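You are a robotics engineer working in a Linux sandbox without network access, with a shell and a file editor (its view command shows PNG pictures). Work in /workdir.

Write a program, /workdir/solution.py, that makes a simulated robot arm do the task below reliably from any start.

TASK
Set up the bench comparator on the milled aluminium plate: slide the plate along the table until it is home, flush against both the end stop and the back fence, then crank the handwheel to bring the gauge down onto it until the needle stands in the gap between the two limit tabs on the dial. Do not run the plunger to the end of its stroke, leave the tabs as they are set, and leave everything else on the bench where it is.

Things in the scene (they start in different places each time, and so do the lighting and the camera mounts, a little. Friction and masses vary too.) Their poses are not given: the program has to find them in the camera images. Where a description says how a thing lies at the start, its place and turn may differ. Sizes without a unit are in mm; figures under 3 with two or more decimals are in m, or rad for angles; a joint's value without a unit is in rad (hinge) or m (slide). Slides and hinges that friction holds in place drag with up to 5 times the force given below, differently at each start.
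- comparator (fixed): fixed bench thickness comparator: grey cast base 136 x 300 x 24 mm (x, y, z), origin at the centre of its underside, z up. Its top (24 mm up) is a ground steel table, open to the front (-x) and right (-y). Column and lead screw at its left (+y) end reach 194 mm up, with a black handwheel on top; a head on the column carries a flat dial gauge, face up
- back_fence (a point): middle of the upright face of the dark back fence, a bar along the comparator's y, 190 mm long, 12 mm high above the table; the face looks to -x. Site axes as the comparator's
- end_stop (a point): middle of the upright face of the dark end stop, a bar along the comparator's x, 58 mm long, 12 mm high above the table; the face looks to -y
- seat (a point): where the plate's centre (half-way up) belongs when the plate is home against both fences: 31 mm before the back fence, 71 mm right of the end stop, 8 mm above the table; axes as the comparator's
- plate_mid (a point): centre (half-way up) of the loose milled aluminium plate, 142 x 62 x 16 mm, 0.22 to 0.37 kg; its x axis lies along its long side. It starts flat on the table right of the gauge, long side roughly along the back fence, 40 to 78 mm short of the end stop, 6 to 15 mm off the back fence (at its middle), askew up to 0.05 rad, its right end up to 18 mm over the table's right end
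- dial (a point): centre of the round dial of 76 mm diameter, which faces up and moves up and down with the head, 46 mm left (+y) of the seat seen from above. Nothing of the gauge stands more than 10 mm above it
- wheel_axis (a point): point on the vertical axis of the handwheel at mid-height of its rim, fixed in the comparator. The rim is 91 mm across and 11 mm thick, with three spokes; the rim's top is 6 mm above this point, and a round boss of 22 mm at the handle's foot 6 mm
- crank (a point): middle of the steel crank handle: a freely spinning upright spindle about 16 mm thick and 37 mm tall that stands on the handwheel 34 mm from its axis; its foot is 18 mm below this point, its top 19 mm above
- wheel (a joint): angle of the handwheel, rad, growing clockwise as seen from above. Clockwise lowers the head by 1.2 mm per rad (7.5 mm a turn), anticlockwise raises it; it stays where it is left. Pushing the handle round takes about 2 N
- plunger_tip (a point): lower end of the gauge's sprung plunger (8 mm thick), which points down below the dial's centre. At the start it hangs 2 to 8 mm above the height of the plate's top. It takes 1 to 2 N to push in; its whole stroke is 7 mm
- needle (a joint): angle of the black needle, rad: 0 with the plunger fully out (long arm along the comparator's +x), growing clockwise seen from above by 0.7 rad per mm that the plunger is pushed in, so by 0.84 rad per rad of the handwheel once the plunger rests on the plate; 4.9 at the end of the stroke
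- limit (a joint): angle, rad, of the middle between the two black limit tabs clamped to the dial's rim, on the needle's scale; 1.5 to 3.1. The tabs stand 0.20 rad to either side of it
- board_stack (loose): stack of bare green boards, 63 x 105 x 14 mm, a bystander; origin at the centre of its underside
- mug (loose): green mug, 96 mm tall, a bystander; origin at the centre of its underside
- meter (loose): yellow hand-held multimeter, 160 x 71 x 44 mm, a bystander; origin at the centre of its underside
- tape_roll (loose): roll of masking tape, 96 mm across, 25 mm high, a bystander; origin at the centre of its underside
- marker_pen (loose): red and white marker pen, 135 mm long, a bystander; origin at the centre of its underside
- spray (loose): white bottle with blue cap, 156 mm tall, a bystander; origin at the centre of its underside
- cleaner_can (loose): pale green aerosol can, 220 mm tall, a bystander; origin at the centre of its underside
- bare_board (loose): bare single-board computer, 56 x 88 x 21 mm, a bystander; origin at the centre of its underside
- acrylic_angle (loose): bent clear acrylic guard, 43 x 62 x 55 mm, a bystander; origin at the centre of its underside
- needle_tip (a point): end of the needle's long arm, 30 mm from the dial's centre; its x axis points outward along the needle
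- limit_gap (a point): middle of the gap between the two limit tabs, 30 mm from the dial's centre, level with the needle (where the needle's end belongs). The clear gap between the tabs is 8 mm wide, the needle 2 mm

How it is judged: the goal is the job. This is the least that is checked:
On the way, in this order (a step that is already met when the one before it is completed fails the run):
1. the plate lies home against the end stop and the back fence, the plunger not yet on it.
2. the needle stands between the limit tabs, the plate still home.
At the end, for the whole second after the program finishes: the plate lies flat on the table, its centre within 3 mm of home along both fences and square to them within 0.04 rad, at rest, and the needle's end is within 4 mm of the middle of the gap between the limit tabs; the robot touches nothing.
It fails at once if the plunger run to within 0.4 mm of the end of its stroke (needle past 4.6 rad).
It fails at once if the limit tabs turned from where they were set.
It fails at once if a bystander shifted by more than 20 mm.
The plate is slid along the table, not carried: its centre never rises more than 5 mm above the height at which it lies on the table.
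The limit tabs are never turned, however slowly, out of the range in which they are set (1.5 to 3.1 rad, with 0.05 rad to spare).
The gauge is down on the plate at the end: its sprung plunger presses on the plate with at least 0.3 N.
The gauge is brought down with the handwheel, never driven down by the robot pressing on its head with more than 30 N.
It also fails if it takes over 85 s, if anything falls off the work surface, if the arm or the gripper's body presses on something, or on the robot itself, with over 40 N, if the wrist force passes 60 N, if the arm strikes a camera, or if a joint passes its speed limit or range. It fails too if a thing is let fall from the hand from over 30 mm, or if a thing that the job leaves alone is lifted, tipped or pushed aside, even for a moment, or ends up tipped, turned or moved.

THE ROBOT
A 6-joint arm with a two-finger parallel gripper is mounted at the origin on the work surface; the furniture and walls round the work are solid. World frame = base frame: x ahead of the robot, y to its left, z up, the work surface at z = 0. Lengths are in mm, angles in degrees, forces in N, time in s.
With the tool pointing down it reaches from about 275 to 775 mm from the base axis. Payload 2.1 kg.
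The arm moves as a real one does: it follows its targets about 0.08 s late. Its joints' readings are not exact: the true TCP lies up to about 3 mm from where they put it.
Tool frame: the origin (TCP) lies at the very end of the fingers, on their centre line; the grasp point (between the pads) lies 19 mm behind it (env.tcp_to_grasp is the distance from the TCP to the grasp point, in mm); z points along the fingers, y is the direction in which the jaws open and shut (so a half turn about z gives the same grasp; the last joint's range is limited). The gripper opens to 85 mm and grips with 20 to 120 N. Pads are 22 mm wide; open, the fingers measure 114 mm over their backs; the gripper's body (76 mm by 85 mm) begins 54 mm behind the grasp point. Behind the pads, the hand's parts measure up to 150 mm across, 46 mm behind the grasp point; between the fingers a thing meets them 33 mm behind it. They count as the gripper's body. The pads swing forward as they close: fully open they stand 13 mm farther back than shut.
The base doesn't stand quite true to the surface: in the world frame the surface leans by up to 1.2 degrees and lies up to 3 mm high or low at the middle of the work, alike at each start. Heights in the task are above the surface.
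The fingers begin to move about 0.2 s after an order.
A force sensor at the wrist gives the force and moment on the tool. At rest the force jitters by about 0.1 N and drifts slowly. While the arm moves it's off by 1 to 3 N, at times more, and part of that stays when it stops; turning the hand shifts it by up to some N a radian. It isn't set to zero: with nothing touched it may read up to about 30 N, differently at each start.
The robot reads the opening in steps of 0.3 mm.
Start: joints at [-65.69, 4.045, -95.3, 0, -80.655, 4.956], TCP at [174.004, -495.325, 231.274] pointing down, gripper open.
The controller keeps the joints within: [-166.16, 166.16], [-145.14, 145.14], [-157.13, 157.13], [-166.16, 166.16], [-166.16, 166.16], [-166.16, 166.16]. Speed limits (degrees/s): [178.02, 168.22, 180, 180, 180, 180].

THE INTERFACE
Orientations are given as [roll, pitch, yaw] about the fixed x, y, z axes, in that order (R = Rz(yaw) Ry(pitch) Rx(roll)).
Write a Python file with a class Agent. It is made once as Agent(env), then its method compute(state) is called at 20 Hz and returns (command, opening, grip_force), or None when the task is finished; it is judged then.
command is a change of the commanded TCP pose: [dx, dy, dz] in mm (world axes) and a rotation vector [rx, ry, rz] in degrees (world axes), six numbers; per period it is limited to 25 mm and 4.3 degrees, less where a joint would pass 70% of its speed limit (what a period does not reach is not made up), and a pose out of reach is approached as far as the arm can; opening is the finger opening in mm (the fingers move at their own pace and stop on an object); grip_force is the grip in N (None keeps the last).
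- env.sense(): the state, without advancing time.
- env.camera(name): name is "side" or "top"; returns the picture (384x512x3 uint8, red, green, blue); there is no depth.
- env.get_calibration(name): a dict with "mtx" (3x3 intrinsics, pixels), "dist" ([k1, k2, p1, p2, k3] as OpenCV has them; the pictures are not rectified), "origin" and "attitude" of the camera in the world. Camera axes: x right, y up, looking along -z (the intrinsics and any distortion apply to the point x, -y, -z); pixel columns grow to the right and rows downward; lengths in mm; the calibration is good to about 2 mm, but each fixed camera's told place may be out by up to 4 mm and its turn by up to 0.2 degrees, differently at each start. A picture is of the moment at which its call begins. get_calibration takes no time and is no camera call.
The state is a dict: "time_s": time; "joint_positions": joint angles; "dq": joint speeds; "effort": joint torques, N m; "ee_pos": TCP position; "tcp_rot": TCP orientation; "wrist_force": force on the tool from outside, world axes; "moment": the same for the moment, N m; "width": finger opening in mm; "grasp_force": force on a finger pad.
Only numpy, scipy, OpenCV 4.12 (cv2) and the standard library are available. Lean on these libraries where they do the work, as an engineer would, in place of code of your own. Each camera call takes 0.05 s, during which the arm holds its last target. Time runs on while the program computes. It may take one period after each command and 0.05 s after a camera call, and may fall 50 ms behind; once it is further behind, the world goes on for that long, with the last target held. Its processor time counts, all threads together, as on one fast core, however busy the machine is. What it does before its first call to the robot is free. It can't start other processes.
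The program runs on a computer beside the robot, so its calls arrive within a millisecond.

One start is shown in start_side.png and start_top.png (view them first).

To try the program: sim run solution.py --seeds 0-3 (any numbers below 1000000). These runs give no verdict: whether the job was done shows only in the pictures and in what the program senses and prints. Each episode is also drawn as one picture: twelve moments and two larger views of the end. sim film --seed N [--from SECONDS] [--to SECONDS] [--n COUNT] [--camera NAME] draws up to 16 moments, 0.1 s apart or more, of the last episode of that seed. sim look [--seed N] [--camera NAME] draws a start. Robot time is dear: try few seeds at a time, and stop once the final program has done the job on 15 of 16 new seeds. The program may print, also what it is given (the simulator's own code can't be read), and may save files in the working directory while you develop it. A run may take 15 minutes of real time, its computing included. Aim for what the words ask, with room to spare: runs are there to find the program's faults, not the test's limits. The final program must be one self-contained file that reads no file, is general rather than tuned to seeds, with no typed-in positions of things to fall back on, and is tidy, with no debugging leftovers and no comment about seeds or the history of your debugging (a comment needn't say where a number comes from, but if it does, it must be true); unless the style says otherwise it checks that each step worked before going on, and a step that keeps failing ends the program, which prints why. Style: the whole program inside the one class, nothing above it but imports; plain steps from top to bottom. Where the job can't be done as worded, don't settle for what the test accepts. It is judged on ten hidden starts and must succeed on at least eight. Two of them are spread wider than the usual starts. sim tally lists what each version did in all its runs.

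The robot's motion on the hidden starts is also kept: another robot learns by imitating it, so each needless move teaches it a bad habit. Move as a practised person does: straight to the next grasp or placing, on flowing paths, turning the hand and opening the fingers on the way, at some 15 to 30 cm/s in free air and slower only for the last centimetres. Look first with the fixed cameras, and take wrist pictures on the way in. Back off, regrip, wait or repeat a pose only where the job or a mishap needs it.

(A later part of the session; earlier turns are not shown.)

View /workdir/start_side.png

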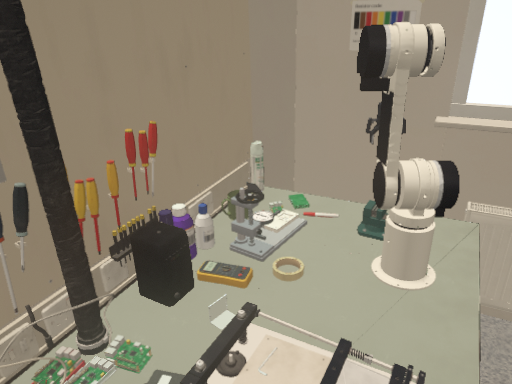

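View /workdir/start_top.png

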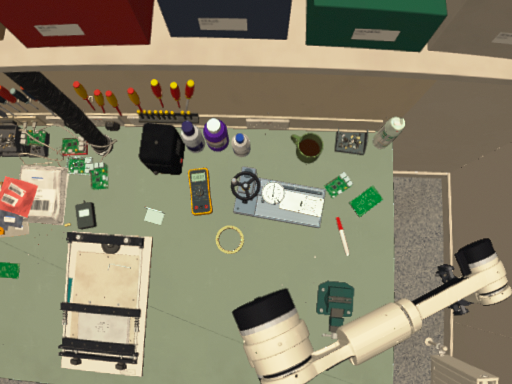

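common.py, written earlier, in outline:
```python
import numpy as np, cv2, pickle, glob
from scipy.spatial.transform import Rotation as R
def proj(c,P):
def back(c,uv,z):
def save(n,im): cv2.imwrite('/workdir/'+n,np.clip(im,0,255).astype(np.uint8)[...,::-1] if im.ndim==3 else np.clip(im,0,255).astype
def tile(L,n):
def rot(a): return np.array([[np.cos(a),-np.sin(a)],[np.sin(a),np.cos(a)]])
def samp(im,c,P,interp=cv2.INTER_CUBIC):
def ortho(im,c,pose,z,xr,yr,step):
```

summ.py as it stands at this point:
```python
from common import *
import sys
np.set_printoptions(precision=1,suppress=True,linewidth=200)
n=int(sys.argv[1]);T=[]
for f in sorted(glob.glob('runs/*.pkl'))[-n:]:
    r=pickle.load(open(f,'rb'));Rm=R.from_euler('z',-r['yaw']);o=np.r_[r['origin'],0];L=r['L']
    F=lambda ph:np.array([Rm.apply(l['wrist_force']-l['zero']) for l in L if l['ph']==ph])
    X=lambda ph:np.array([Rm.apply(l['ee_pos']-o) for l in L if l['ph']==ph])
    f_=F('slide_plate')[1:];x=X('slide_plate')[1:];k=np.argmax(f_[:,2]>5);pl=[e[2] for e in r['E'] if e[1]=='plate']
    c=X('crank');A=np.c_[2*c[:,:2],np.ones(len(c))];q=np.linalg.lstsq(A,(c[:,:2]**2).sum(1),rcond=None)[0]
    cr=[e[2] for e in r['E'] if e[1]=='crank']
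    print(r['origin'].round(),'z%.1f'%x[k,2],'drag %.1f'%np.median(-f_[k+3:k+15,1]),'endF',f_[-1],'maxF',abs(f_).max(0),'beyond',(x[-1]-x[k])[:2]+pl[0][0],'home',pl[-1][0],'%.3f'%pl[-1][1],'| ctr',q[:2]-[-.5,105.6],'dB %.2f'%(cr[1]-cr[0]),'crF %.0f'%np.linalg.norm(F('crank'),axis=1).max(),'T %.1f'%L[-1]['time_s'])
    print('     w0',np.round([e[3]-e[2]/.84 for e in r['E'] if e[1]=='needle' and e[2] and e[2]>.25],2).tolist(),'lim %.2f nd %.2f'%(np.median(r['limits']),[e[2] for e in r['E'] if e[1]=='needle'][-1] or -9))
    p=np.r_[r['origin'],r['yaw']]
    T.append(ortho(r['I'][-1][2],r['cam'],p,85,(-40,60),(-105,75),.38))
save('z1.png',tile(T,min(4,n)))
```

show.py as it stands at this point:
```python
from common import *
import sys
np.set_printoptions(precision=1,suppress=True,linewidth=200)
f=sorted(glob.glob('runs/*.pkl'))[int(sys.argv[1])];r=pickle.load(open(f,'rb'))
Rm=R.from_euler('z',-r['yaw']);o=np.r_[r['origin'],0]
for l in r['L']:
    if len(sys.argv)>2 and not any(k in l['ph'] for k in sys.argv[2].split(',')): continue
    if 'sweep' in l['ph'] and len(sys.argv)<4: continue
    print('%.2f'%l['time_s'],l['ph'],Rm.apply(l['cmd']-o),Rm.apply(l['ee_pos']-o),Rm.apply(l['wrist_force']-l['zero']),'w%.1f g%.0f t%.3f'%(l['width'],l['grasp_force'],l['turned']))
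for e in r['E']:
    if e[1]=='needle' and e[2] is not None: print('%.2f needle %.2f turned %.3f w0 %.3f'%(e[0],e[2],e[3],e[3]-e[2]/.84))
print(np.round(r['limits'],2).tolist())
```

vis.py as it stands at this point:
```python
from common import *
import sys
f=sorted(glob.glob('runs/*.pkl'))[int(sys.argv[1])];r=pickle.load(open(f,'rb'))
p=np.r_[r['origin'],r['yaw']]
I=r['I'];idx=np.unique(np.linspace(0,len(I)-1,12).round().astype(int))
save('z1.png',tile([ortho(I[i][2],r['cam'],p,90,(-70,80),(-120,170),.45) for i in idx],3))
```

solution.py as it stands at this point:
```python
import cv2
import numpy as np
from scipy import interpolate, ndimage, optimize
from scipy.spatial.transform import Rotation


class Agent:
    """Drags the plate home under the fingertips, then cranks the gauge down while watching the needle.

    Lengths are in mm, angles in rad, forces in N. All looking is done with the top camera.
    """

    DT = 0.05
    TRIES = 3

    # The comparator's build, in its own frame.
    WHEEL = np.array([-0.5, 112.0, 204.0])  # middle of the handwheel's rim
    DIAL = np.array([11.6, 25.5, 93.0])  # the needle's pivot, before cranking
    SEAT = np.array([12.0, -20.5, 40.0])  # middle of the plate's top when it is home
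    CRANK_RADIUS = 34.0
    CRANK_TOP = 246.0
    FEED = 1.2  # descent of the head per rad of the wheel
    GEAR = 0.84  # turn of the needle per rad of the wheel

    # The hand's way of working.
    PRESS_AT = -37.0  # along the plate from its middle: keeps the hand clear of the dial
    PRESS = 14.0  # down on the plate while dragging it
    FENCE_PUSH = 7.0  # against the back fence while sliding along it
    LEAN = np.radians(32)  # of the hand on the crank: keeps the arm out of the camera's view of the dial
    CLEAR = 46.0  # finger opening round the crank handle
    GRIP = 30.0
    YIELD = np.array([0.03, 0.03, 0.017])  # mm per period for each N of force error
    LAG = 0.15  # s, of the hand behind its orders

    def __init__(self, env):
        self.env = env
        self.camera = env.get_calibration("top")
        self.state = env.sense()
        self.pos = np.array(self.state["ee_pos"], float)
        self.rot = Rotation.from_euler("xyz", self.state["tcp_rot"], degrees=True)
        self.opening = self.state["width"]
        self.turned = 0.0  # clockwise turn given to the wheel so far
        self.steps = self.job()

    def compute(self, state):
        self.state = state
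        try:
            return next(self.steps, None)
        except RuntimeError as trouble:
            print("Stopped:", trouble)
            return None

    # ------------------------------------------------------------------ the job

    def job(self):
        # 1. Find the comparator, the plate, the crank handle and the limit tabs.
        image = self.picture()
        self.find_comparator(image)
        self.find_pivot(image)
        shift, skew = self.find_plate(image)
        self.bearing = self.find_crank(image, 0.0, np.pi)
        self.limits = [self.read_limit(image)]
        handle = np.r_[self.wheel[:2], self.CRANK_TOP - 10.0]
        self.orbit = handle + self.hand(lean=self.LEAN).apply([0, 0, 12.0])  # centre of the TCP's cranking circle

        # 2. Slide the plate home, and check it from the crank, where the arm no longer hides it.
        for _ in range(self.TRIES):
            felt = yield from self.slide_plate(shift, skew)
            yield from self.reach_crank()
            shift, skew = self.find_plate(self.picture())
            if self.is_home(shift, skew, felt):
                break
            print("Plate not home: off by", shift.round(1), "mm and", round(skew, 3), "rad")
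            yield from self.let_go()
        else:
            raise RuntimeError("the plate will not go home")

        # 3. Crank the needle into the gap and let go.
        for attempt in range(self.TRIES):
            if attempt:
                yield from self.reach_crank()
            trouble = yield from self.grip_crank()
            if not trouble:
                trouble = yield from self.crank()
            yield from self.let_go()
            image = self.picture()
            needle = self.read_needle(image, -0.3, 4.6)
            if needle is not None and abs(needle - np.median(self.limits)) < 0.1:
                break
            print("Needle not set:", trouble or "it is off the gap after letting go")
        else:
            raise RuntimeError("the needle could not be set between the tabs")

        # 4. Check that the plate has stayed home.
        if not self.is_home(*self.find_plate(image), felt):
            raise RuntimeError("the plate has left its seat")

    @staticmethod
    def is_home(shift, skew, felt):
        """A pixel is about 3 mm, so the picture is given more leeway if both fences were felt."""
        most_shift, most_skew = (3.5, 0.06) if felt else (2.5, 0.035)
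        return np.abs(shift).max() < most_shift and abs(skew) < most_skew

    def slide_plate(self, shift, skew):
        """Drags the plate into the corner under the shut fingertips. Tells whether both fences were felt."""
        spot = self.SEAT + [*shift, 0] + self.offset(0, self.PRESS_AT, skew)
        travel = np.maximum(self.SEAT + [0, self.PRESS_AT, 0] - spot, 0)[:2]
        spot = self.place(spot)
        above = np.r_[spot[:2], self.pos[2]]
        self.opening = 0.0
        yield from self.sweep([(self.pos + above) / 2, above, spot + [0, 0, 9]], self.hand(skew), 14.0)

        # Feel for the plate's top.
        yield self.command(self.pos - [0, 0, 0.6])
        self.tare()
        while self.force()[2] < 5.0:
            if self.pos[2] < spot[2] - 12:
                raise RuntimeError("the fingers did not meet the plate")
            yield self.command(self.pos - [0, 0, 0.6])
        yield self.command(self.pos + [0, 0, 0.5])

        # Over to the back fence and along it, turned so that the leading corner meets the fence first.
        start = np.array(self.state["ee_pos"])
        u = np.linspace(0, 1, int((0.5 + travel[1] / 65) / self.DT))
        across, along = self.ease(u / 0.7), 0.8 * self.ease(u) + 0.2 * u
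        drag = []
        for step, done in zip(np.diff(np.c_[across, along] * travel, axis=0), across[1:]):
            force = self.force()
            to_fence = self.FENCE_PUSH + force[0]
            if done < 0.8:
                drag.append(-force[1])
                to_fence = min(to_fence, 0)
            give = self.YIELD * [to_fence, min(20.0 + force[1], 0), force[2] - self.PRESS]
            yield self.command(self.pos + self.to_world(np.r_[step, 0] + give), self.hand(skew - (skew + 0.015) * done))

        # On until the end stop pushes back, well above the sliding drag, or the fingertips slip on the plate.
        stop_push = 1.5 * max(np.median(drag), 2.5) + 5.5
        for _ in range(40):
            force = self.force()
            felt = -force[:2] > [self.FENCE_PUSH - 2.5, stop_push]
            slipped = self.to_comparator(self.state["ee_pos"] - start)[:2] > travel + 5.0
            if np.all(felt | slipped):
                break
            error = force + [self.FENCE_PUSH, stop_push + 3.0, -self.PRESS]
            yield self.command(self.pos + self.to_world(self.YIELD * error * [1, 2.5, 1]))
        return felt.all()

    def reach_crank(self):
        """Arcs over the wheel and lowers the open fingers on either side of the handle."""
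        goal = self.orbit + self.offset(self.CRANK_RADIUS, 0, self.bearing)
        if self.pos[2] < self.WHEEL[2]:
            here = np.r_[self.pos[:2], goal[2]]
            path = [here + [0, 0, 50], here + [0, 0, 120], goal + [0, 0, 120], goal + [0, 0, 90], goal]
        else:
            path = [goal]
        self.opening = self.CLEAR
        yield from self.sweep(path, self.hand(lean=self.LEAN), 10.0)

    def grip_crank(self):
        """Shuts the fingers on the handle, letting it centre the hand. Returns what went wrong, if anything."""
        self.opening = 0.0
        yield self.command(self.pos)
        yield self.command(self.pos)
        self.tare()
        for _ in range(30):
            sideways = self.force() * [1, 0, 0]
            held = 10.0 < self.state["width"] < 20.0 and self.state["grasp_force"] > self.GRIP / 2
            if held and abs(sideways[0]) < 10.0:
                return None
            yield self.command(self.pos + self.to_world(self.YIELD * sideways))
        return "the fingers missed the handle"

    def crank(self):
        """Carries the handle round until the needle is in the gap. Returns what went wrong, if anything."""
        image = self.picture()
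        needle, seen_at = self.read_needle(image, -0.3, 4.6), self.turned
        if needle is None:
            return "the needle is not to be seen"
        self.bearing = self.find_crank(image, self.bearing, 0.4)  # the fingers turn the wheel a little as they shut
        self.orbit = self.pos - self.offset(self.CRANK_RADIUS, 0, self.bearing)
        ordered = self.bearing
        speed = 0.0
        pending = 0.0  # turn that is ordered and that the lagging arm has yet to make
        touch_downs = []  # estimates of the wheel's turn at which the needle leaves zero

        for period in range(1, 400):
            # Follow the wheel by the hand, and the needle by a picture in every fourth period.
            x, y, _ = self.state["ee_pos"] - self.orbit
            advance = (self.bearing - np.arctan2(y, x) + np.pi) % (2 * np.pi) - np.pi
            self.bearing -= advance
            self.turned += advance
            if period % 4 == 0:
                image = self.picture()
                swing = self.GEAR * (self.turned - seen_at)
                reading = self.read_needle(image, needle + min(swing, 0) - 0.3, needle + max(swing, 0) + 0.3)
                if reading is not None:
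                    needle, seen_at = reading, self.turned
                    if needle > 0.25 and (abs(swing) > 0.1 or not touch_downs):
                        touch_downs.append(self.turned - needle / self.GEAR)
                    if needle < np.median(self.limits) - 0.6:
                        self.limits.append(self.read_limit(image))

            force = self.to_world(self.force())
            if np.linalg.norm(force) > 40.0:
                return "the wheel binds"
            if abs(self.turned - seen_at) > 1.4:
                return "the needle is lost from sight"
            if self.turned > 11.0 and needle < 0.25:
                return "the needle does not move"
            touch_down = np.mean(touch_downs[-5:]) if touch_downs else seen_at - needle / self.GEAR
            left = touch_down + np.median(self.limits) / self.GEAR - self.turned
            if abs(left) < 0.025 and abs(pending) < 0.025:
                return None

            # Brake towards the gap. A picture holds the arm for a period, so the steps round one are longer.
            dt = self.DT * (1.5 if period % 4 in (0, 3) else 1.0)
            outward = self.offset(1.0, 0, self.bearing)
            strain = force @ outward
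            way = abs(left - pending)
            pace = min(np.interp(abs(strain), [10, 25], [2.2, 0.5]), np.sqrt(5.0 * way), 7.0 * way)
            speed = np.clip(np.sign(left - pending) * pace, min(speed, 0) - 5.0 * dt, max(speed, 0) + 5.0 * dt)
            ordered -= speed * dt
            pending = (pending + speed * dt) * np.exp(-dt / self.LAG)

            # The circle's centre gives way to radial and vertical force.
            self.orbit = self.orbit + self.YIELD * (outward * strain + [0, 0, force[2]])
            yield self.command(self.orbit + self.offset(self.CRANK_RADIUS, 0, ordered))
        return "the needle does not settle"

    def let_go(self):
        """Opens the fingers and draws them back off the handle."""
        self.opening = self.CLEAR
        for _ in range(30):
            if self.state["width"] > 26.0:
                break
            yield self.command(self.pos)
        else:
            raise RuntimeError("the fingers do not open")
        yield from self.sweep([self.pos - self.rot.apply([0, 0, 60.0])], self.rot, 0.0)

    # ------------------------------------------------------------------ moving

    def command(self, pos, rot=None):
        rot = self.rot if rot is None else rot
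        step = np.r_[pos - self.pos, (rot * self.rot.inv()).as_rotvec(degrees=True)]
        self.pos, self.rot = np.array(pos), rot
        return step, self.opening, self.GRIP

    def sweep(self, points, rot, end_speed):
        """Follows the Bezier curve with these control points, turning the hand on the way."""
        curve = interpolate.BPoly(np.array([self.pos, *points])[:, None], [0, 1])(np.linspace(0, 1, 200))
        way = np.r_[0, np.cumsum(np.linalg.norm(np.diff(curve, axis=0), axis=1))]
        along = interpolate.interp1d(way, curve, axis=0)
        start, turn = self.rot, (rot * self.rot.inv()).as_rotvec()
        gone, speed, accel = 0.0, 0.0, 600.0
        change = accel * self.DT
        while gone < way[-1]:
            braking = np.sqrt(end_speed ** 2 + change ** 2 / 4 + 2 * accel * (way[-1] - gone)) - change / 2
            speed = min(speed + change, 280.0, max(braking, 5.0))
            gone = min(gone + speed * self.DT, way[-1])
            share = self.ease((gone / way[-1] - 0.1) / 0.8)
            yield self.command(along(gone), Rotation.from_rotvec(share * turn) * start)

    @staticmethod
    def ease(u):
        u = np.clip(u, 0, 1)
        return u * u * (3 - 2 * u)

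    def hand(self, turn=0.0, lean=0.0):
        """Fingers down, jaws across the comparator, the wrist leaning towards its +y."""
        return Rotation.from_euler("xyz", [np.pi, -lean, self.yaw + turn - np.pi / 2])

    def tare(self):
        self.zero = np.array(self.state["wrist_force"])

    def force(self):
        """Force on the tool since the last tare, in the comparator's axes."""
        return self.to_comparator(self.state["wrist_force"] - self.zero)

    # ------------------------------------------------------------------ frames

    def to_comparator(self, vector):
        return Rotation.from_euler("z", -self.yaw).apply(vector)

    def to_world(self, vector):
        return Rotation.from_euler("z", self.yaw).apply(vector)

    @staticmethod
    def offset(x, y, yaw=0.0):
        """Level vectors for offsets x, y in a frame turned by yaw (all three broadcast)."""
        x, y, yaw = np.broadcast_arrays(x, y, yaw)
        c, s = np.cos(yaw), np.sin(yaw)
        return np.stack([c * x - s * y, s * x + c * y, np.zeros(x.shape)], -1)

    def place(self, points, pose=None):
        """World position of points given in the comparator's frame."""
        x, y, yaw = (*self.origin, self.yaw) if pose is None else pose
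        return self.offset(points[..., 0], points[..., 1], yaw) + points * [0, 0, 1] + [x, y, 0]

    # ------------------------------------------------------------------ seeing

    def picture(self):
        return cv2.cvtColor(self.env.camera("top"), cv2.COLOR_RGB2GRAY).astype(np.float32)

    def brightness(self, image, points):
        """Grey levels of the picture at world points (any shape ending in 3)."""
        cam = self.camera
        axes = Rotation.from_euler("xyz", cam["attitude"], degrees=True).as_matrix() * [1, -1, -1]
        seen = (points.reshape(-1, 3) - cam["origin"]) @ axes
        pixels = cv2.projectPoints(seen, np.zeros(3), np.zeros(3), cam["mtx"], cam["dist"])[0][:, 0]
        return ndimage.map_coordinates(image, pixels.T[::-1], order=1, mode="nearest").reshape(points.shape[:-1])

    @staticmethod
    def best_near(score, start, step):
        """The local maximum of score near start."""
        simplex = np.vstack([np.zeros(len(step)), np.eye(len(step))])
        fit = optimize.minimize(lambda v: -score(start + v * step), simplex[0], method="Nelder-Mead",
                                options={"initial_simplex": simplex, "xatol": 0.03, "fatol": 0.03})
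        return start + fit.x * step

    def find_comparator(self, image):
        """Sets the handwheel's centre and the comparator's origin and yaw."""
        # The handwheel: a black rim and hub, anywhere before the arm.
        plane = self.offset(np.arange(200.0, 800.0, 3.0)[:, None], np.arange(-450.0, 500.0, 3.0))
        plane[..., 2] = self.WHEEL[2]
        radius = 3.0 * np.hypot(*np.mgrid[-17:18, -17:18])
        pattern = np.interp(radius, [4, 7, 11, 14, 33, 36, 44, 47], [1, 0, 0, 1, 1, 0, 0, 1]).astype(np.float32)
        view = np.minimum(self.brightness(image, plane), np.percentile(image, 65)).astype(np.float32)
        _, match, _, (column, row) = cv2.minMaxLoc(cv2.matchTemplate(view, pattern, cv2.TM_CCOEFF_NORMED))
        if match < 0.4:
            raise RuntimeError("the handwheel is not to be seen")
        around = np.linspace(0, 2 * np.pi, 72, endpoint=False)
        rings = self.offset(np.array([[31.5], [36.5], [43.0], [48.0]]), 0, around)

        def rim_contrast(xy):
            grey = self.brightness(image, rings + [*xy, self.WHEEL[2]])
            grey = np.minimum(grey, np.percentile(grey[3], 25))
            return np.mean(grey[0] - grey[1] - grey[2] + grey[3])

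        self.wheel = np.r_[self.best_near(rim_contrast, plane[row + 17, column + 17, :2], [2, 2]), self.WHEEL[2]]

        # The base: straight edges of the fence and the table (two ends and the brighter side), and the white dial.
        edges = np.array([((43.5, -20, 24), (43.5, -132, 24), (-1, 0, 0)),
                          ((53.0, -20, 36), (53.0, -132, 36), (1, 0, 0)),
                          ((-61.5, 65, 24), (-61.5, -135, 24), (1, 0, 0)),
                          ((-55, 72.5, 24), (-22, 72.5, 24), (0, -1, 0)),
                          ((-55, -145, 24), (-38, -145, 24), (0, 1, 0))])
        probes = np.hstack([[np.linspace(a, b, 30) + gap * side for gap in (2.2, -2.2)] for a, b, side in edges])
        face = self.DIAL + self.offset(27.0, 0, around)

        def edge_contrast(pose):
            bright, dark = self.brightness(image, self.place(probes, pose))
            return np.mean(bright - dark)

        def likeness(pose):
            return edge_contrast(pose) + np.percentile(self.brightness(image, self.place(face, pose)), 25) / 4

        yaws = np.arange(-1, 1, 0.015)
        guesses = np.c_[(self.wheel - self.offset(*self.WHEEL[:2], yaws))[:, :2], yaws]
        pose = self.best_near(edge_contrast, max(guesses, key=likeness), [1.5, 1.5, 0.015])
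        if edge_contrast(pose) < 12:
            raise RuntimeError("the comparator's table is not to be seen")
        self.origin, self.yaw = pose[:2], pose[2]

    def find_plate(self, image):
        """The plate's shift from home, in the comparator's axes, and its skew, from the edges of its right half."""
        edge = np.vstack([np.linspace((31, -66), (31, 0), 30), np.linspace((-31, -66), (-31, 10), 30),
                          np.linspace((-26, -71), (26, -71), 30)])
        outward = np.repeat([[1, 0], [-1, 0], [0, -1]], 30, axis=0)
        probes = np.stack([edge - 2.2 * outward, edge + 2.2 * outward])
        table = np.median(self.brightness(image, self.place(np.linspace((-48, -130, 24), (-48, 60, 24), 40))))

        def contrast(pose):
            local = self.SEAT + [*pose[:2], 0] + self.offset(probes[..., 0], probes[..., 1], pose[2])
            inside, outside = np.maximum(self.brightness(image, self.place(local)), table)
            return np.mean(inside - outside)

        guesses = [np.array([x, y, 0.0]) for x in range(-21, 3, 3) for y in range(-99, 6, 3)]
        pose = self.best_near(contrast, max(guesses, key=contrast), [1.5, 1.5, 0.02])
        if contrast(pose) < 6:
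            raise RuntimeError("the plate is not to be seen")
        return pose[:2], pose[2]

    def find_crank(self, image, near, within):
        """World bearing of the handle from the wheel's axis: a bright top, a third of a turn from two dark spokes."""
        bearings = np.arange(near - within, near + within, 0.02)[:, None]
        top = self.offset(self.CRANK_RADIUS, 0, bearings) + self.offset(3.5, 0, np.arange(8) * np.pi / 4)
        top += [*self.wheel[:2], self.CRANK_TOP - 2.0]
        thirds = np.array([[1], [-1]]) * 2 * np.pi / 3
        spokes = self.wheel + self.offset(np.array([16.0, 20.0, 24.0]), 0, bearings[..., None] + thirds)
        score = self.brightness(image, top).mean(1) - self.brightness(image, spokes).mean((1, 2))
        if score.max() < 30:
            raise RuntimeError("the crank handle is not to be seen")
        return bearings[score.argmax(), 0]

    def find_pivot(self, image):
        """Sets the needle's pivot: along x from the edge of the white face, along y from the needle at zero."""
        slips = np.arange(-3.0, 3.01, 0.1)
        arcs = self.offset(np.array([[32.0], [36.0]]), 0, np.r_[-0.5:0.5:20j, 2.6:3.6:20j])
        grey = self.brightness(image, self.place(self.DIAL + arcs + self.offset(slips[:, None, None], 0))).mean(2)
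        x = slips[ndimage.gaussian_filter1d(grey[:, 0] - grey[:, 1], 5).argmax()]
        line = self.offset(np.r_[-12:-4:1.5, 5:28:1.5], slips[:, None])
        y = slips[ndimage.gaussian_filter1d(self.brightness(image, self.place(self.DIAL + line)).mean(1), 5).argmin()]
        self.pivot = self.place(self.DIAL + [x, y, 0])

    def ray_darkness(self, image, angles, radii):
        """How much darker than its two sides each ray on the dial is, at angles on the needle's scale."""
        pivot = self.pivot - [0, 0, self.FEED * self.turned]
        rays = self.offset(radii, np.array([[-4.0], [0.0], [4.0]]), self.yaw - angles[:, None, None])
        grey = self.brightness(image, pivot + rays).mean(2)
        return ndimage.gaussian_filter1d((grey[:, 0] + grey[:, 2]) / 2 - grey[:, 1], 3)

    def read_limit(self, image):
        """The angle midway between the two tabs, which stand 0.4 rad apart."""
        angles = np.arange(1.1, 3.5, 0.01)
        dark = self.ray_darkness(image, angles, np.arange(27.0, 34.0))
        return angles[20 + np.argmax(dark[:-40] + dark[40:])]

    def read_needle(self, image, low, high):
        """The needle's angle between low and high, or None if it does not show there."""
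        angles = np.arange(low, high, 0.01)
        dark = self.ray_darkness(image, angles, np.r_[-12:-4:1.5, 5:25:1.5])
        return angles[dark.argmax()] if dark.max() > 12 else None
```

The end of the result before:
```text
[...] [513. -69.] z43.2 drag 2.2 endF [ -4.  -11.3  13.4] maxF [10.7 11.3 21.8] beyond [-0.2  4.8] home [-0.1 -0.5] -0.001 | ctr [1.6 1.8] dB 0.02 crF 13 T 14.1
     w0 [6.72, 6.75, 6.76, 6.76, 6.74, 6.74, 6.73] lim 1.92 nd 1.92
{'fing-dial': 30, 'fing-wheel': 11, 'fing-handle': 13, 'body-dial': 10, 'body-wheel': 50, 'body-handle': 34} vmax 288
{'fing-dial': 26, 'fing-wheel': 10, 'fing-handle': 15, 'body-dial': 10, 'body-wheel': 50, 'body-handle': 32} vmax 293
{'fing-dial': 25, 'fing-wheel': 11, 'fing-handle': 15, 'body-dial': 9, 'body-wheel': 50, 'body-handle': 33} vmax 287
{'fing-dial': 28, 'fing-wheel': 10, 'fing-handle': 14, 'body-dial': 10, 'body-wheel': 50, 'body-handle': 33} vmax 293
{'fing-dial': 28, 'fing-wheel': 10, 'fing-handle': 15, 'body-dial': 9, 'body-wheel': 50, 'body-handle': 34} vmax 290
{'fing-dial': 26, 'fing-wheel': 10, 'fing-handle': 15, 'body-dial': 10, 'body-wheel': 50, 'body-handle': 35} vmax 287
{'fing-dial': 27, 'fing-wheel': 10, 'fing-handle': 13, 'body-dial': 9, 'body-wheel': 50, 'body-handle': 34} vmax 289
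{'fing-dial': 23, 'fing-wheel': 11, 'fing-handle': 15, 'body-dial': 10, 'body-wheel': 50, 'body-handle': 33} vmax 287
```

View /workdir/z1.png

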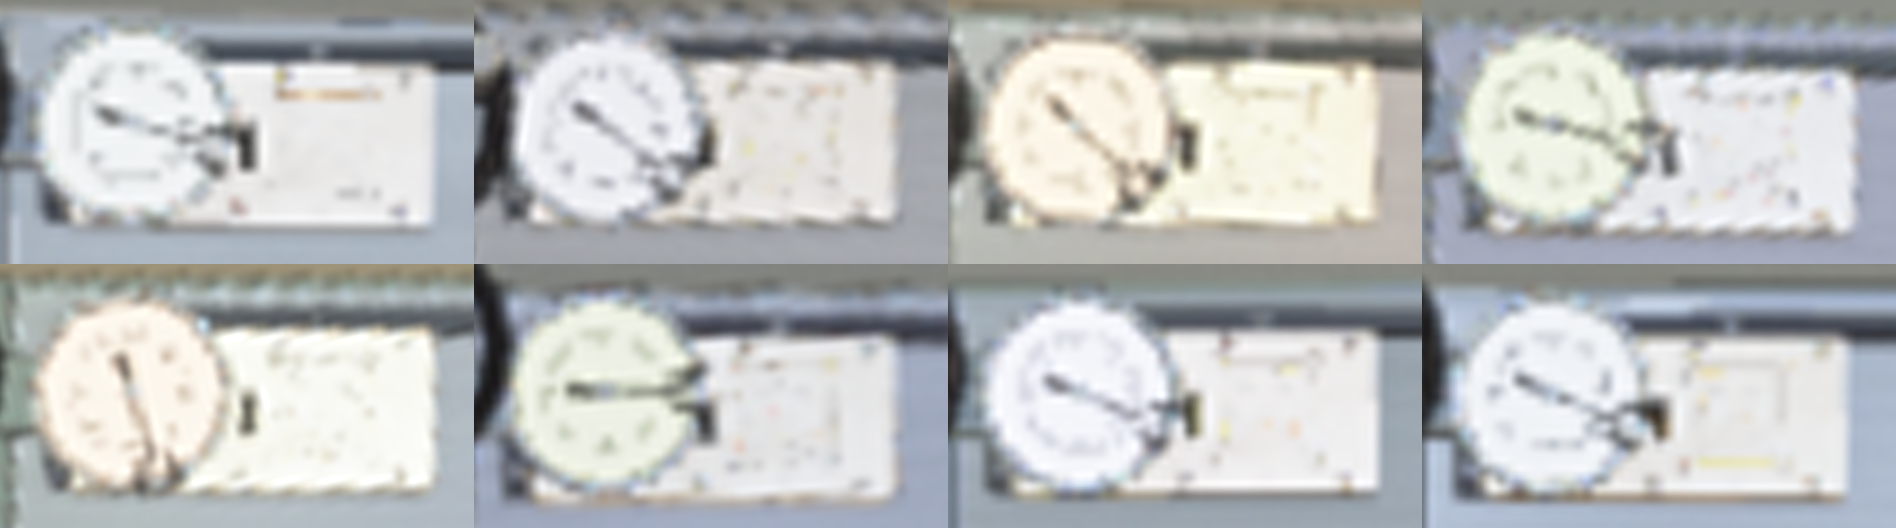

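```bash
cd /workdir; python3 - <<'E'
s=open('solution.py').read()
def r(a,b):
    global s
    assert a in s,a
    s=s.replace(a,b)
r('''        for _ in range(40):
            force = self.force()
            felt = -force''','''        felt = np.zeros(2, bool)
        for _ in range(40):
            force = self.force()
            felt |= -force''')
r('''        if not self.is_home(*self.find_plate(image), felt):
            raise RuntimeError("the plate has left its seat")
''','''        shift, skew = self.find_plate(image)
        if not self.is_home(shift, skew, felt):
            raise RuntimeError("the plate has left its seat")
        print(f"Done: needle at {needle:.2f} rad, gap at {np.median(self.limits):.2f} rad;",
              f"plate seen {np.abs(shift).max():.1f} mm and {abs(skew):.3f} rad from home, fences felt: {felt}")
''')
open('solution.py','w').write(s)
E
cat > t4.py <<'E'
from common import *
src=open('solution.py').read()
M={}
def note(k,v): M.setdefault(k,[]).append(float(v))
src=src.replace("if match < 0.4:","note('wheel',match)\n        if match < 0.4:").replace("if edge_contrast(pose) < 12:","note('edge',edge_contrast(pose))\n        if edge_contrast(pose) < 12:").replace("if contrast(pose) < 6:","note('plate',contrast(pose))\n        if contrast(pose) < 6:").replace("if score.max() < 30:","note('crank%.1f'%within,score.max())\n        if score.max() < 30:").replace("return angles[dark.argmax()] if","note('needle',dark.max())\n        return angles[dark.argmax()] if")
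exec(src)
for f in sorted(glob.glob('runs/*.pkl'))[1:]:
    r=pickle.load(open(f,'rb'))
    if sum(e[1]=='plate' for e in r['E'])>3: continue
    G=[cv2.cvtColor(i[2],cv2.COLOR_RGB2GRAY).astype(np.float32) for i in r['I']]
    a=Agent.__new__(Agent);a.camera=r['cam'];a.turned=0
    a.find_comparator(G[0]);a.find_pivot(G[0]);a.find_plate(G[0]);a.find_plate(G[-1]);b=a.find_crank(G[0],0,np.pi);a.find_crank(G[2],b,.4)
    for i,g in zip(r['I'],G): a.turned=i[1];a.read_needle(g,-.3,4.6)
for k in M: print(k,np.percentile(M[k],[0,50]).round(2))
E
python3 t4.py; awk 'length>120' solution.py; sim run solution.py --seeds 200-215
```

```text
wheel [0.69 0.74]
edge [42.95 47.91]
plate [29.89 45.41]
crank3.1 [ 89.47 126.16]
crank0.4 [ 82.99 125.75]
needle [24.37 46.11]
seed 200: ran (15.17 s, 0.12 s of it while the program computed)
  peaks (forces smoothed over 0.04 s; joint_speed as a share of its limit): {'wrist_N': 20.62, 'joint_speed': 0.34}
  printed:
    Done: needle at 2.09 rad, gap at 2.06 rad; plate seen 0.9 mm and 0.002 rad from home, fences felt: True
seed 201: ran (13.66 s, 0.11 s of it while the program computed)
  peaks (forces smoothed over 0.04 s; joint_speed as a share of its limit): {'wrist_N': 18.84, 'joint_speed': 0.26}
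  printed:
    Done: needle at 3.08 rad, gap at 3.04 rad; plate seen 1.9 mm and 0.027 rad from home, fences felt: True
seed 202: ran (14.94 s, 0.09 s of it while the program computed)
  peaks (forces smoothed over 0.04 s; joint_speed as a share of its limit): {'wrist_N': 21.61, 'joint_speed': 0.41}
  printed:
    Done: needle at 2.31 rad, gap at 2.31 rad; plate seen 0.3 mm and 0.002 rad from home, fences felt: True
seed 203: ran (12.96 s, 0.11 s of it while the program computed)
  peaks (forces smoothed over 0.04 s; joint_speed as a share of its limit): {'wrist_N': 20.97, 'joint_speed': 0.25}
  printed:
    Done: needle at 1.46 rad, gap at 1.47 rad; plate seen 0.5 mm and 0.006 rad from home, fences felt: True
seed 204: ran (13.8 s, 0.1 s of it while the program computed)
  peaks (forces smoothed over 0.04 s; joint_speed as a share of its limit): {'wrist_N': 24.21, 'joint_speed': 0.35}
  printed:
    Done: needle at 2.74 rad, gap at 2.70 rad; plate seen 0.8 mm and 0.005 rad from home, fences felt: True
seed 205: ran (12.71 s, 0.11 s of it while the program computed)
  peaks (forces smoothed over 0.04 s; joint_speed as a share of its limit): {'wrist_N': 27.0, 'joint_speed': 0.3}
  printed:
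    Done: needle at 2.17 rad, gap at 2.13 rad; plate seen 1.7 mm and 0.027 rad from home, fences felt: True
seed 206: ran (14.46 s, 0.11 s of it while the program computed)
  peaks (forces smoothed over 0.04 s; joint_speed as a share of its limit): {'wrist_N': 20.73, 'joint_speed': 0.32}
  printed:
    Done: needle at 2.93 rad, gap at 2.88 rad; plate seen 0.3 mm and 0.002 rad from home, fences felt: True
seed 207: ran (13.11 s, 0.11 s of it while the program computed)
  peaks (forces smoothed over 0.04 s; joint_speed as a share of its limit): {'wrist_N': 25.22, 'joint_speed': 0.35}
  printed:
    Done: needle at 2.76 rad, gap at 2.69 rad; plate seen 0.3 mm and 0.002 rad from home, fences felt: True
seed 208: ran (14.51 s, 0.11 s of it while the program computed)
  peaks (forces smoothed over 0.04 s; joint_speed as a share of its limit): {'wrist_N': 22.39, 'joint_speed': 0.28}
  printed:
    Done: needle at 1.68 rad, gap at 1.71 rad; plate seen 1.5 mm and 0.008 rad from home, fences felt: True
seed 209: ran (14.9 s, 0.1 s of it while the program computed)
  peaks (forces smoothed over 0.04 s; joint_speed as a share of its limit): {'wrist_N': 20.77, 'joint_speed': 0.36}
  printed:
    Done: needle at 1.96 rad, gap at 2.00 rad; plate seen 0.2 mm and 0.006 rad from home, fences felt: True
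seed 210: ran (13.48 s, 0.08 s of it while the program computed)
  peaks (forces smoothed over 0.04 s; joint_speed as a share of its limit): {'wrist_N': 24.28, 'joint_speed': 0.28}
  printed:
    Done: needle at 2.46 rad, gap at 2.46 rad; plate seen 0.8 mm and 0.006 rad from home, fences felt: True
seed 211: ran (15.41 s, 0.11 s of it while the program computed)
  peaks (forces smoothed over 0.04 s; joint_speed as a share of its limit): {'wrist_N': 20.46, 'joint_speed': 0.28}
  printed:
    Done: needle at 3.12 rad, gap at 3.03 rad; plate seen 2.4 mm and 0.026 rad from home, fences felt: True
seed 212: ran (14.99 s, 0.09 s of it while the program computed)
  peaks (forces smoothed over 0.04 s; joint_speed as a share of its limit): {'wrist_N': 21.65, 'joint_speed': 0.3}
  printed:
    Done: needle at 2.70 rad, gap at 2.69 rad; plate seen 0.5 mm and 0.008 rad from home, fences felt: True
seed 213: ran (13.29 s, 0.09 s of it while the program computed)
  peaks (forces smoothed over 0.04 s; joint_speed as a share of its limit): {'wrist_N': 27.64, 'joint_speed': 0.33}
  printed:
    Done: needle at 2.11 rad, gap at 2.10 rad; plate seen 1.1 mm and 0.015 rad from home, fences felt: True
seed 214: ran (13.05 s, 0.1 s of it while the program computed)
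  peaks (forces smoothed over 0.04 s; joint_speed as a share of its limit): {'wrist_N': 22.11, 'joint_speed': 0.27}
  printed:
    Done: needle at 1.95 rad, gap at 1.94 rad; plate seen 0.3 mm and 0.007 rad from home, fences felt: True
seed 215: ran (13.34 s, 0.09 s of it while the program computed)
  peaks (forces smoothed over 0.04 s; joint_speed as a share of its limit): {'wrist_N': 19.84, 'joint_speed': 0.27}
  printed:
    Done: needle at 1.99 rad, gap at 2.00 rad; plate seen 0.4 mm and 0.010 rad from home, fences felt: True
seed 200 drawn, picture: /workdir/pics/film_49_200.png
seed 201 drawn, picture: /workdir/pics/film_49_201.png
seed 202 drawn, picture: /workdir/pics/film_49_202.png
seed 203 drawn, picture: /workdir/pics/film_49_203.png
seed 204 drawn, picture: /workdir/pics/film_49_204.png
seed 205 drawn, picture: /workdir/pics/film_49_205.png
seed 206 drawn, picture: /workdir/pics/film_49_206.png
seed 207 drawn, picture: /workdir/pics/film_49_207.png
seed 208 drawn, picture: /workdir/pics/film_49_208.png
seed 209 drawn, picture: /workdir/pics/film_49_209.png
seed 210 drawn, picture: /workdir/pics/film_49_210.png
seed 211 drawn, picture: /workdir/pics/film_49_211.png
seed 212 drawn, picture: /workdir/pics/film_49_212.png
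seed 213 drawn, picture: /workdir/pics/film_49_213.png
seed 214 drawn, picture: /workdir/pics/film_49_214.png
seed 215 drawn, picture: /workdir/pics/film_49_215.png
16 run
```

```bash
cd /workdir; cat solution.py dbg_tail.py > dbg.py; sim run dbg.py --seeds 206,207,211 | grep -v drawn; python3 summ.py 3; for k in -1 -2 -3; do python3 show.py $k xx | tail -13; done; python3 -c "
from common import *
L=[]
for s in range(200,216):
    im=cv2.imread('pics/film_49_%d.png'%s)[675:,:600,::-1]
    g=im.min(2).astype(np.float32);w=g[170:270,270:420]
    r=np.hypot(*np.mgrid[-15:16,-15:16]);m=cv2.matchTemplate(w,(r<12.5).astype(np.float32),cv2.TM_CCOEFF)
    b=cv2.matchTemplate(cv2.GaussianBlur(g,(0,0),.5)[160:280,230:400],1-(abs(np.hypot(*np.mgrid[-18:19,-18:19])-15)<2).astype(np.float32),cv2.TM_CCOEFF)
    ys,xs=np.nonzero(cv2.erode((w>185).astype(np.uint8),np.ones((3,3)))); x0=np.percentile(xs,3);y0=np.median(ys[xs<x0+40])
    x0=int(x0)+270-10;y0=int(y0)+170
    L.append(cv2.resize(im[y0-22:y0+22,x0:x0+64],None,fx=7,fy=7,interpolation=cv2.INTER_CUBIC))
save('z2.png',tile(L,4))"
```

View /workdir/z1.png

View /workdir/z2.png

```text
seed 206: ran (14.51 s, 0.11 s of it while the program computed)
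  peaks (forces smoothed over 0.04 s; joint_speed as a share of its limit): {'wrist_N': 20.73, 'joint_speed': 0.32}
  printed:
    Done: needle at 2.93 rad, gap at 2.88 rad; plate seen 0.3 mm and 0.002 rad from home, fences felt: True
    462_-89 yaw -0.12 [[-5.697, -70.242, 0.047], [0.358, 0.329, -0.0], [0.344, 0.056, 0.002]] limit 2.880 sd 0.005 needle [np.float64(2.9300000000000033)] turned 7.56
seed 207: ran (13.16 s, 0.11 s of it while the program computed)
  peaks (forces smoothed over 0.04 s; joint_speed as a share of its limit): {'wrist_N': 25.22, 'joint_speed': 0.35}
  printed:
    Done: needle at 2.76 rad, gap at 2.69 rad; plate seen 0.3 mm and 0.002 rad from home, fences felt: True
    447_33 yaw -0.14 [[-11.496, -45.213, -0.027], [-0.333, 0.034, -0.001], [-0.311, 0.007, -0.002]] limit 2.690 sd 0.000 needle [np.float64(2.760000000000003)] turned 5.66
seed 211: ran (15.46 s, 0.11 s of it while the program computed)
  peaks (forces smoothed over 0.04 s; joint_speed as a share of its limit): {'wrist_N': 20.46, 'joint_speed': 0.28}
  printed:
    Done: needle at 3.12 rad, gap at 3.03 rad; plate seen 2.4 mm and 0.026 rad from home, fences felt: True
    509_10 yaw -0.01 [[-11.496, -57.165, 0.008], [1.327, -2.367, -0.026], [1.314, -2.38, -0.026]] limit 3.030 sd 0.005 needle [np.float64(3.120000000000003)] turned 10.11
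3 run
[447.  33.] z41.8 drag 2.4 endF [-5.9 -4.  15.2] maxF [ 5.9  4.8 26.7] beyond [ 2.1 -0.5] home [-0.3  0. ] -0.002 | ctr [ 5.3 -3.9] dB -0.16 crF 13 T 11.8
     w0 [2.38, 2.44, 2.47, 2.51, 2.48, 2.49, 2.44, 2.41, 2.38] lim 2.69 nd 2.76
[462. -89.] z42.9 drag 2.6 endF [-2.9 -8.8 10.1] maxF [ 7.8  9.2 23.7] beyond [0.3 3.5] home [0.3 0.1] 0.002 | ctr [0.2 0.7] dB -0.06 crF 12 T 13.1
     w0 [4.15, 4.19, 4.2, 4.18, 4.15, 4.12, 4.11, 4.1, 4.07] lim 2.88 nd 2.93
[509.  10.] z42.7 drag 2.8 endF [-6.7 -4.9 14.2] maxF [ 7.2  6.1 21. ] beyond [ 1.1 -0.8] home [ 1.3 -2.4] -0.026 | ctr [ 5.2 -1.2] dB 0.02 crF 14 T 14.1
     w0 [6.54, 6.58, 6.56, 6.56, 6.54, 6.55, 6.55, 6.44, 6.42, 6.4] lim 3.03 nd 3.12
10.56 needle 0.00 turned 5.798 w0 5.798
10.81 needle 0.00 turned 6.337 w0 6.337
11.06 needle 0.28 turned 6.871 w0 6.537
11.31 needle 0.70 turned 7.415 w0 6.581
11.56 needle 1.18 turned 7.966 w0 6.561
11.81 needle 1.65 turned 8.528 w0 6.564
12.06 needle 2.15 turned 9.101 w0 6.542
12.31 needle 2.55 turned 9.584 w0 6.548
12.56 needle 2.82 turned 9.909 w0 6.552
12.81 needle 3.06 turned 10.082 w0 6.439
13.06 needle 3.09 turned 10.100 w0 6.422
14.06 needle 3.12 turned 10.114 w0 6.400
[3.04, 3.04, 3.04, 3.04, 3.04, 3.04, 3.03, 3.03, 3.03, 3.03, 3.03, 3.03, 3.03, 3.04, 3.04, 3.04, 3.03, 3.03, 3.03]
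9.51 needle 0.00 turned 3.048 w0 3.048
9.76 needle 0.00 turned 3.607 w0 3.607
10.01 needle 0.04 turned 4.144 w0 4.096
10.26 needle 0.46 turned 4.700 w0 4.153
10.51 needle 0.89 turned 5.252 w0 4.193
10.76 needle 1.34 turned 5.795 w0 4.200
11.01 needle 1.82 turned 6.347 w0 4.181
11.26 needle 2.29 turned 6.880 w0 4.154
11.51 needle 2.63 turned 7.251 w0 4.120
11.76 needle 2.83 turned 7.481 w0 4.112
12.01 needle 2.88 turned 7.532 w0 4.103
13.11 needle 2.93 turned 7.562 w0 4.074
[2.88, 2.88, 2.88, 2.88, 2.88, 2.87, 2.88, 2.88, 2.88, 2.88, 2.88, 2.88, 2.89, 2.89]
8.26 needle 0.00 turned 1.379 w0 1.379
8.51 needle 0.00 turned 1.913 w0 1.913
8.76 needle 0.09 turned 2.445 w0 2.338
9.01 needle 0.54 turned 3.022 w0 2.379
9.26 needle 0.97 turned 3.591 w0 2.436
9.51 needle 1.39 turned 4.129 w0 2.474
9.76 needle 1.83 turned 4.687 w0 2.508
10.01 needle 2.24 turned 5.147 w0 2.481
10.26 needle 2.48 turned 5.444 w0 2.492
10.51 needle 2.66 turned 5.611 w0 2.444
10.76 needle 2.72 turned 5.647 w0 2.409
11.76 needle 2.76 turned 5.663 w0 2.377
[2.69, 2.69, 2.69, 2.69, 2.69, 2.69, 2.69, 2.69, 2.69, 2.69, 2.69]
Traceback (most recent call last):
  File "<string>", line 9, in <module>
    ys,xs=np.nonzero(cv2.erode((w>185).astype(np.uint8),np.ones((3,3)))); x0=np.percentile(xs,3);y0=np.median(ys[xs<x0+40])
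                                                                             ~~~~~~~~~~~~~^^^^^^
IndexError: index 0 is out of bounds for axis 0 with size 0
```

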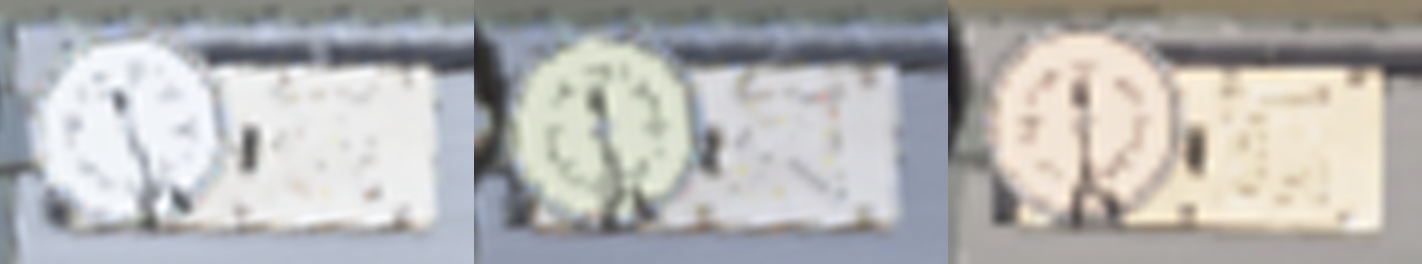

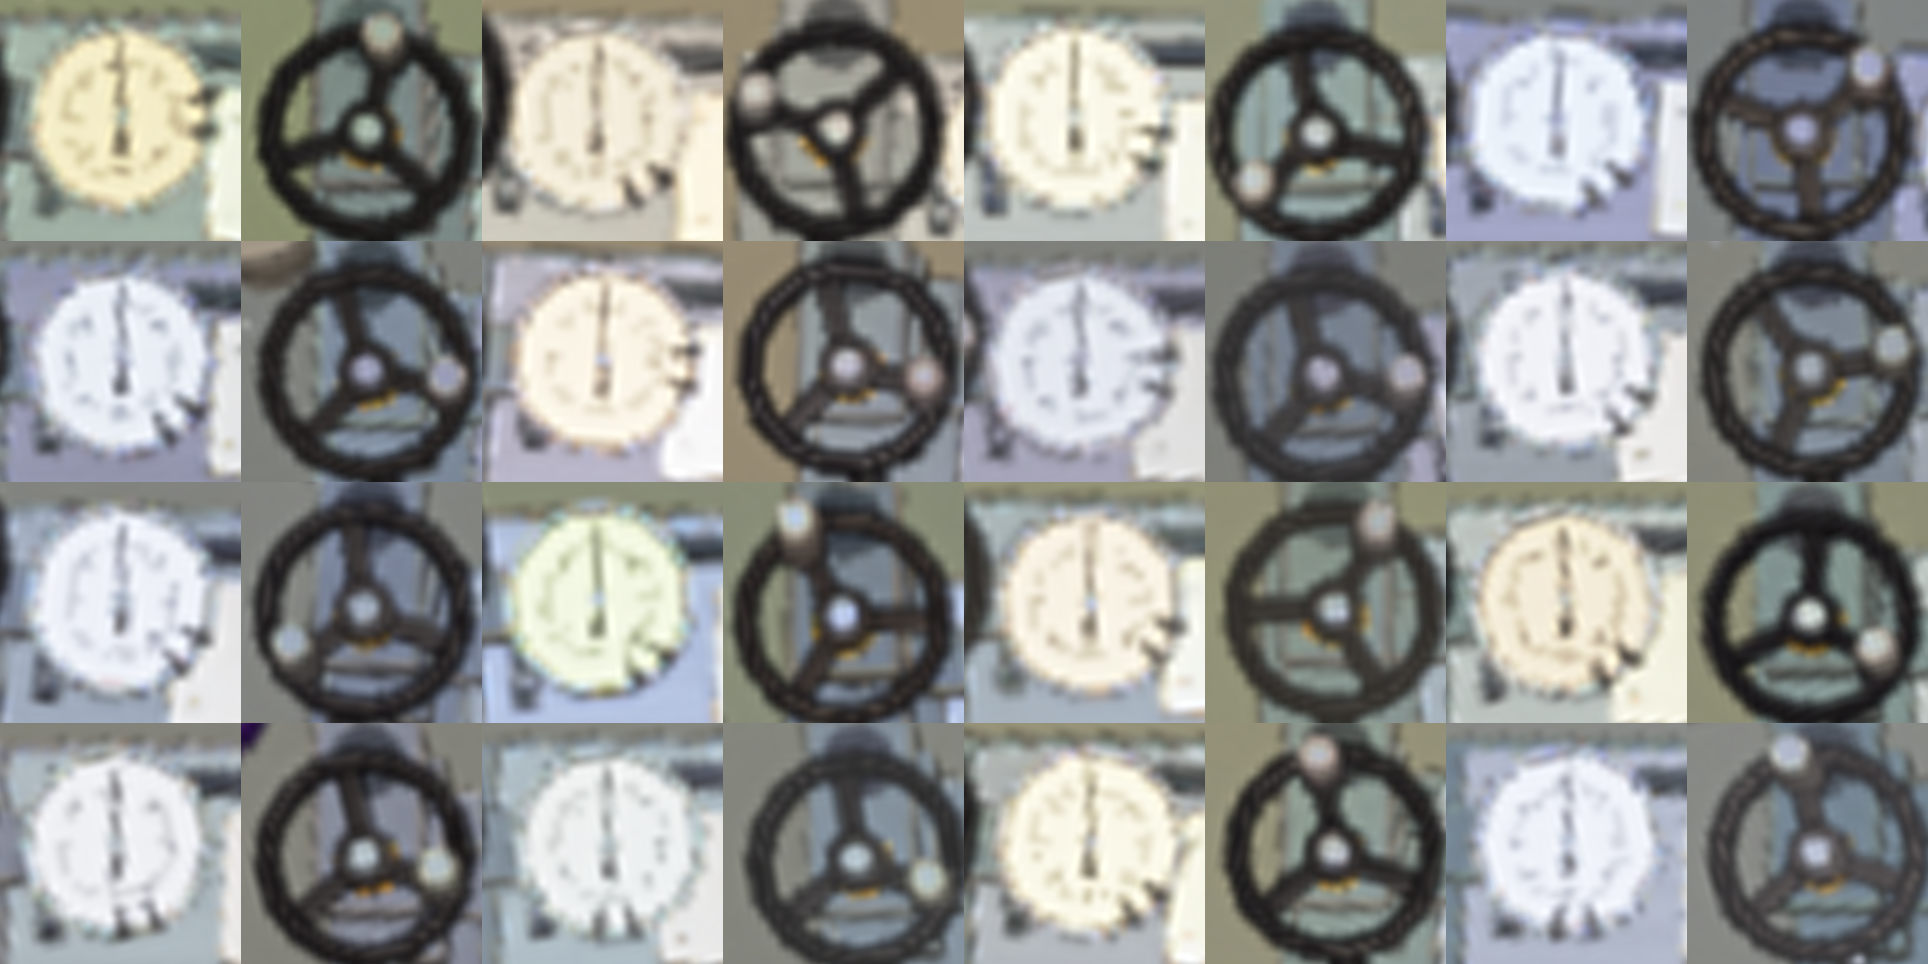

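```bash
cd /workdir; cat > t5.py <<'E'
from common import *
np.set_printoptions(precision=3,suppress=True,linewidth=200)
rows=[];k=0
for f in sorted(glob.glob('runs/*.pkl'))[1:]:
    r=pickle.load(open(f,'rb'))
    if sum(e[1]=='plate' for e in r['E'])>3: continue
    L=[l for l in r['L'] if l['ph'] in('crank','let_go')]
    c=np.array([l['ee_pos'] for l in L]);t=np.array([l['time_s'] for l in L]);n=len(c)//4
    q=np.linalg.lstsq(np.c_[2*c[n:,:2],np.ones(len(c)-n)],(c[n:,:2]**2).sum(1),rcond=None)[0]
    a=-np.unwrap(np.arctan2(c[:,1]-q[1],c[:,0]-q[0]));v=np.gradient(a,t)
    tn=np.array([l['turned'] for l in L])
    E=[(e[0],e[2],e[3]) for e in r['E'] if e[1]=='needle' and e[2] and e[2]>.25]
    w=np.array([np.interp(e[0],t,a)-e[1]/.84 for e in E]);w2=np.array([e[2]-e[1]/.84 for e in E])
    print('R %.1f'%np.sqrt(q[2]+q[0]**2+q[1]**2),'lim %.2f'%np.median(r['limits']),(w-w[-1]).round(2),(w2-w2[-1]).round(2))
    for e,x,y in zip(E,w,w2): rows.append((k,e[1],np.interp(e[0],t,v),np.interp(e[0],t,a),x,y))
    k+=1
A=np.array(rows);G=np.eye(k)[A[:,0].astype(int)]
for col in (4,5):
  for nm,X in (('none',np.zeros((len(A),0))),('v',A[:,2:3]),('v,needle',np.c_[A[:,2],np.sin(A[:,1]),np.cos(A[:,1])]),('v,needle,wheel',np.c_[A[:,2],np.sin(A[:,1]),np.cos(A[:,1]),np.sin(A[:,3]),np.cos(A[:,3])])):
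    M=np.c_[G,X];b=np.linalg.lstsq(M,A[:,col],rcond=None)[0];print(col,nm,b[k:],np.std(M@b-A[:,col]).round(3))
E
python3 t5.py
```

```text
R 34.0 lim 1.64 [-0.13 -0.09 -0.1  -0.1  -0.05 -0.01  0.  ] [-0.12 -0.08 -0.08 -0.09 -0.04  0.    0.  ]
R 34.0 lim 1.54 [-0.05  0.02  0.01 -0.01 -0.01  0.  ] [-0.03  0.04  0.02  0.01  0.01  0.  ]
R 34.0 lim 2.48 [-0.05 -0.02  0.05  0.05  0.01 -0.03 -0.02 -0.    0.  ] [-0.02  0.    0.07  0.06  0.03 -0.02  0.    0.01  0.  ]
R 34.0 lim 1.95 [-0.07 -0.01  0.03  0.07 -0.01  0.   -0.01  0.  ] [-0.05  0.01  0.04  0.08  0.01  0.01 -0.    0.  ]
R 34.0 lim 1.82 [-0.09 -0.02 -0.04  0.05  0.01 -0.    0.  ] [-0.07 -0.   -0.02  0.07  0.02  0.    0.  ]
R 34.0 lim 2.19 [-0.03  0.01  0.04  0.03  0.04  0.04  0.02  0.  ] [-0.01  0.03  0.06  0.05  0.05  0.05  0.03  0.  ]
R 34.1 lim 2.32 [-0.05 -0.05  0.    0.08 -0.03 -0.02 -0.01  0.  ] [-0.04 -0.04  0.02  0.09 -0.01 -0.    0.    0.  ]
R 34.1 lim 1.78 [-0.    0.02  0.01  0.04 -0.   -0.02  0.  ] [ 0.01  0.04  0.02  0.05  0.   -0.01  0.  ]
R 34.1 lim 2.81 [-0.03  0.02 -0.    0.01 -0.01 -0.02 -0.02 -0.02  0.  ] [-0.    0.05  0.02  0.03  0.02  0.   -0.   -0.    0.  ]
R 34.0 lim 1.54 [-0.04 -0.02  0.02  0.01 -0.02  0.  ] [-0.02 -0.    0.03  0.03 -0.01  0.  ]
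R 34.0 lim 1.91 [-0.11 -0.08 -0.03  0.06  0.    0.04  0.02  0.  ] [-0.1  -0.06 -0.02  0.06  0.01  0.04  0.02  0.  ]
R 34.0 lim 1.92 [-0.02  0.01  0.02  0.02  0.   -0.    0.  ] [-0.    0.03  0.04  0.03  0.01  0.01  0.  ]
R 34.1 lim 2.69 [-0.01  0.04  0.07  0.11  0.08  0.09  0.05  0.01  0.  ] [0.   0.06 0.1  0.13 0.1  0.11 0.07 0.03 0.  ]
R 34.0 lim 2.88 [0.04 0.08 0.09 0.08 0.05 0.02 0.02 0.01 0.  ] [0.08 0.12 0.13 0.11 0.08 0.05 0.04 0.03 0.  ]
R 34.1 lim 3.03 [ 0.11  0.16  0.14  0.14  0.11  0.12  0.13  0.01 -0.    0.  ] [0.14 0.18 0.16 0.16 0.14 0.15 0.15 0.04 0.02 0.  ]
4 none [] 0.036
4 v [0.001] 0.036
4 v,needle [-0.001  0.123 -0.   ] 0.024
4 v,needle,wheel [-0.003  0.163  0.105  0.072 -0.071] 0.023
5 none [] 0.037
5 v [0.006] 0.036
5 v,needle [0.004 0.126 0.001] 0.024
5 v,needle,wheel [ 0.002  0.155  0.12   0.087 -0.07 ] 0.023
```

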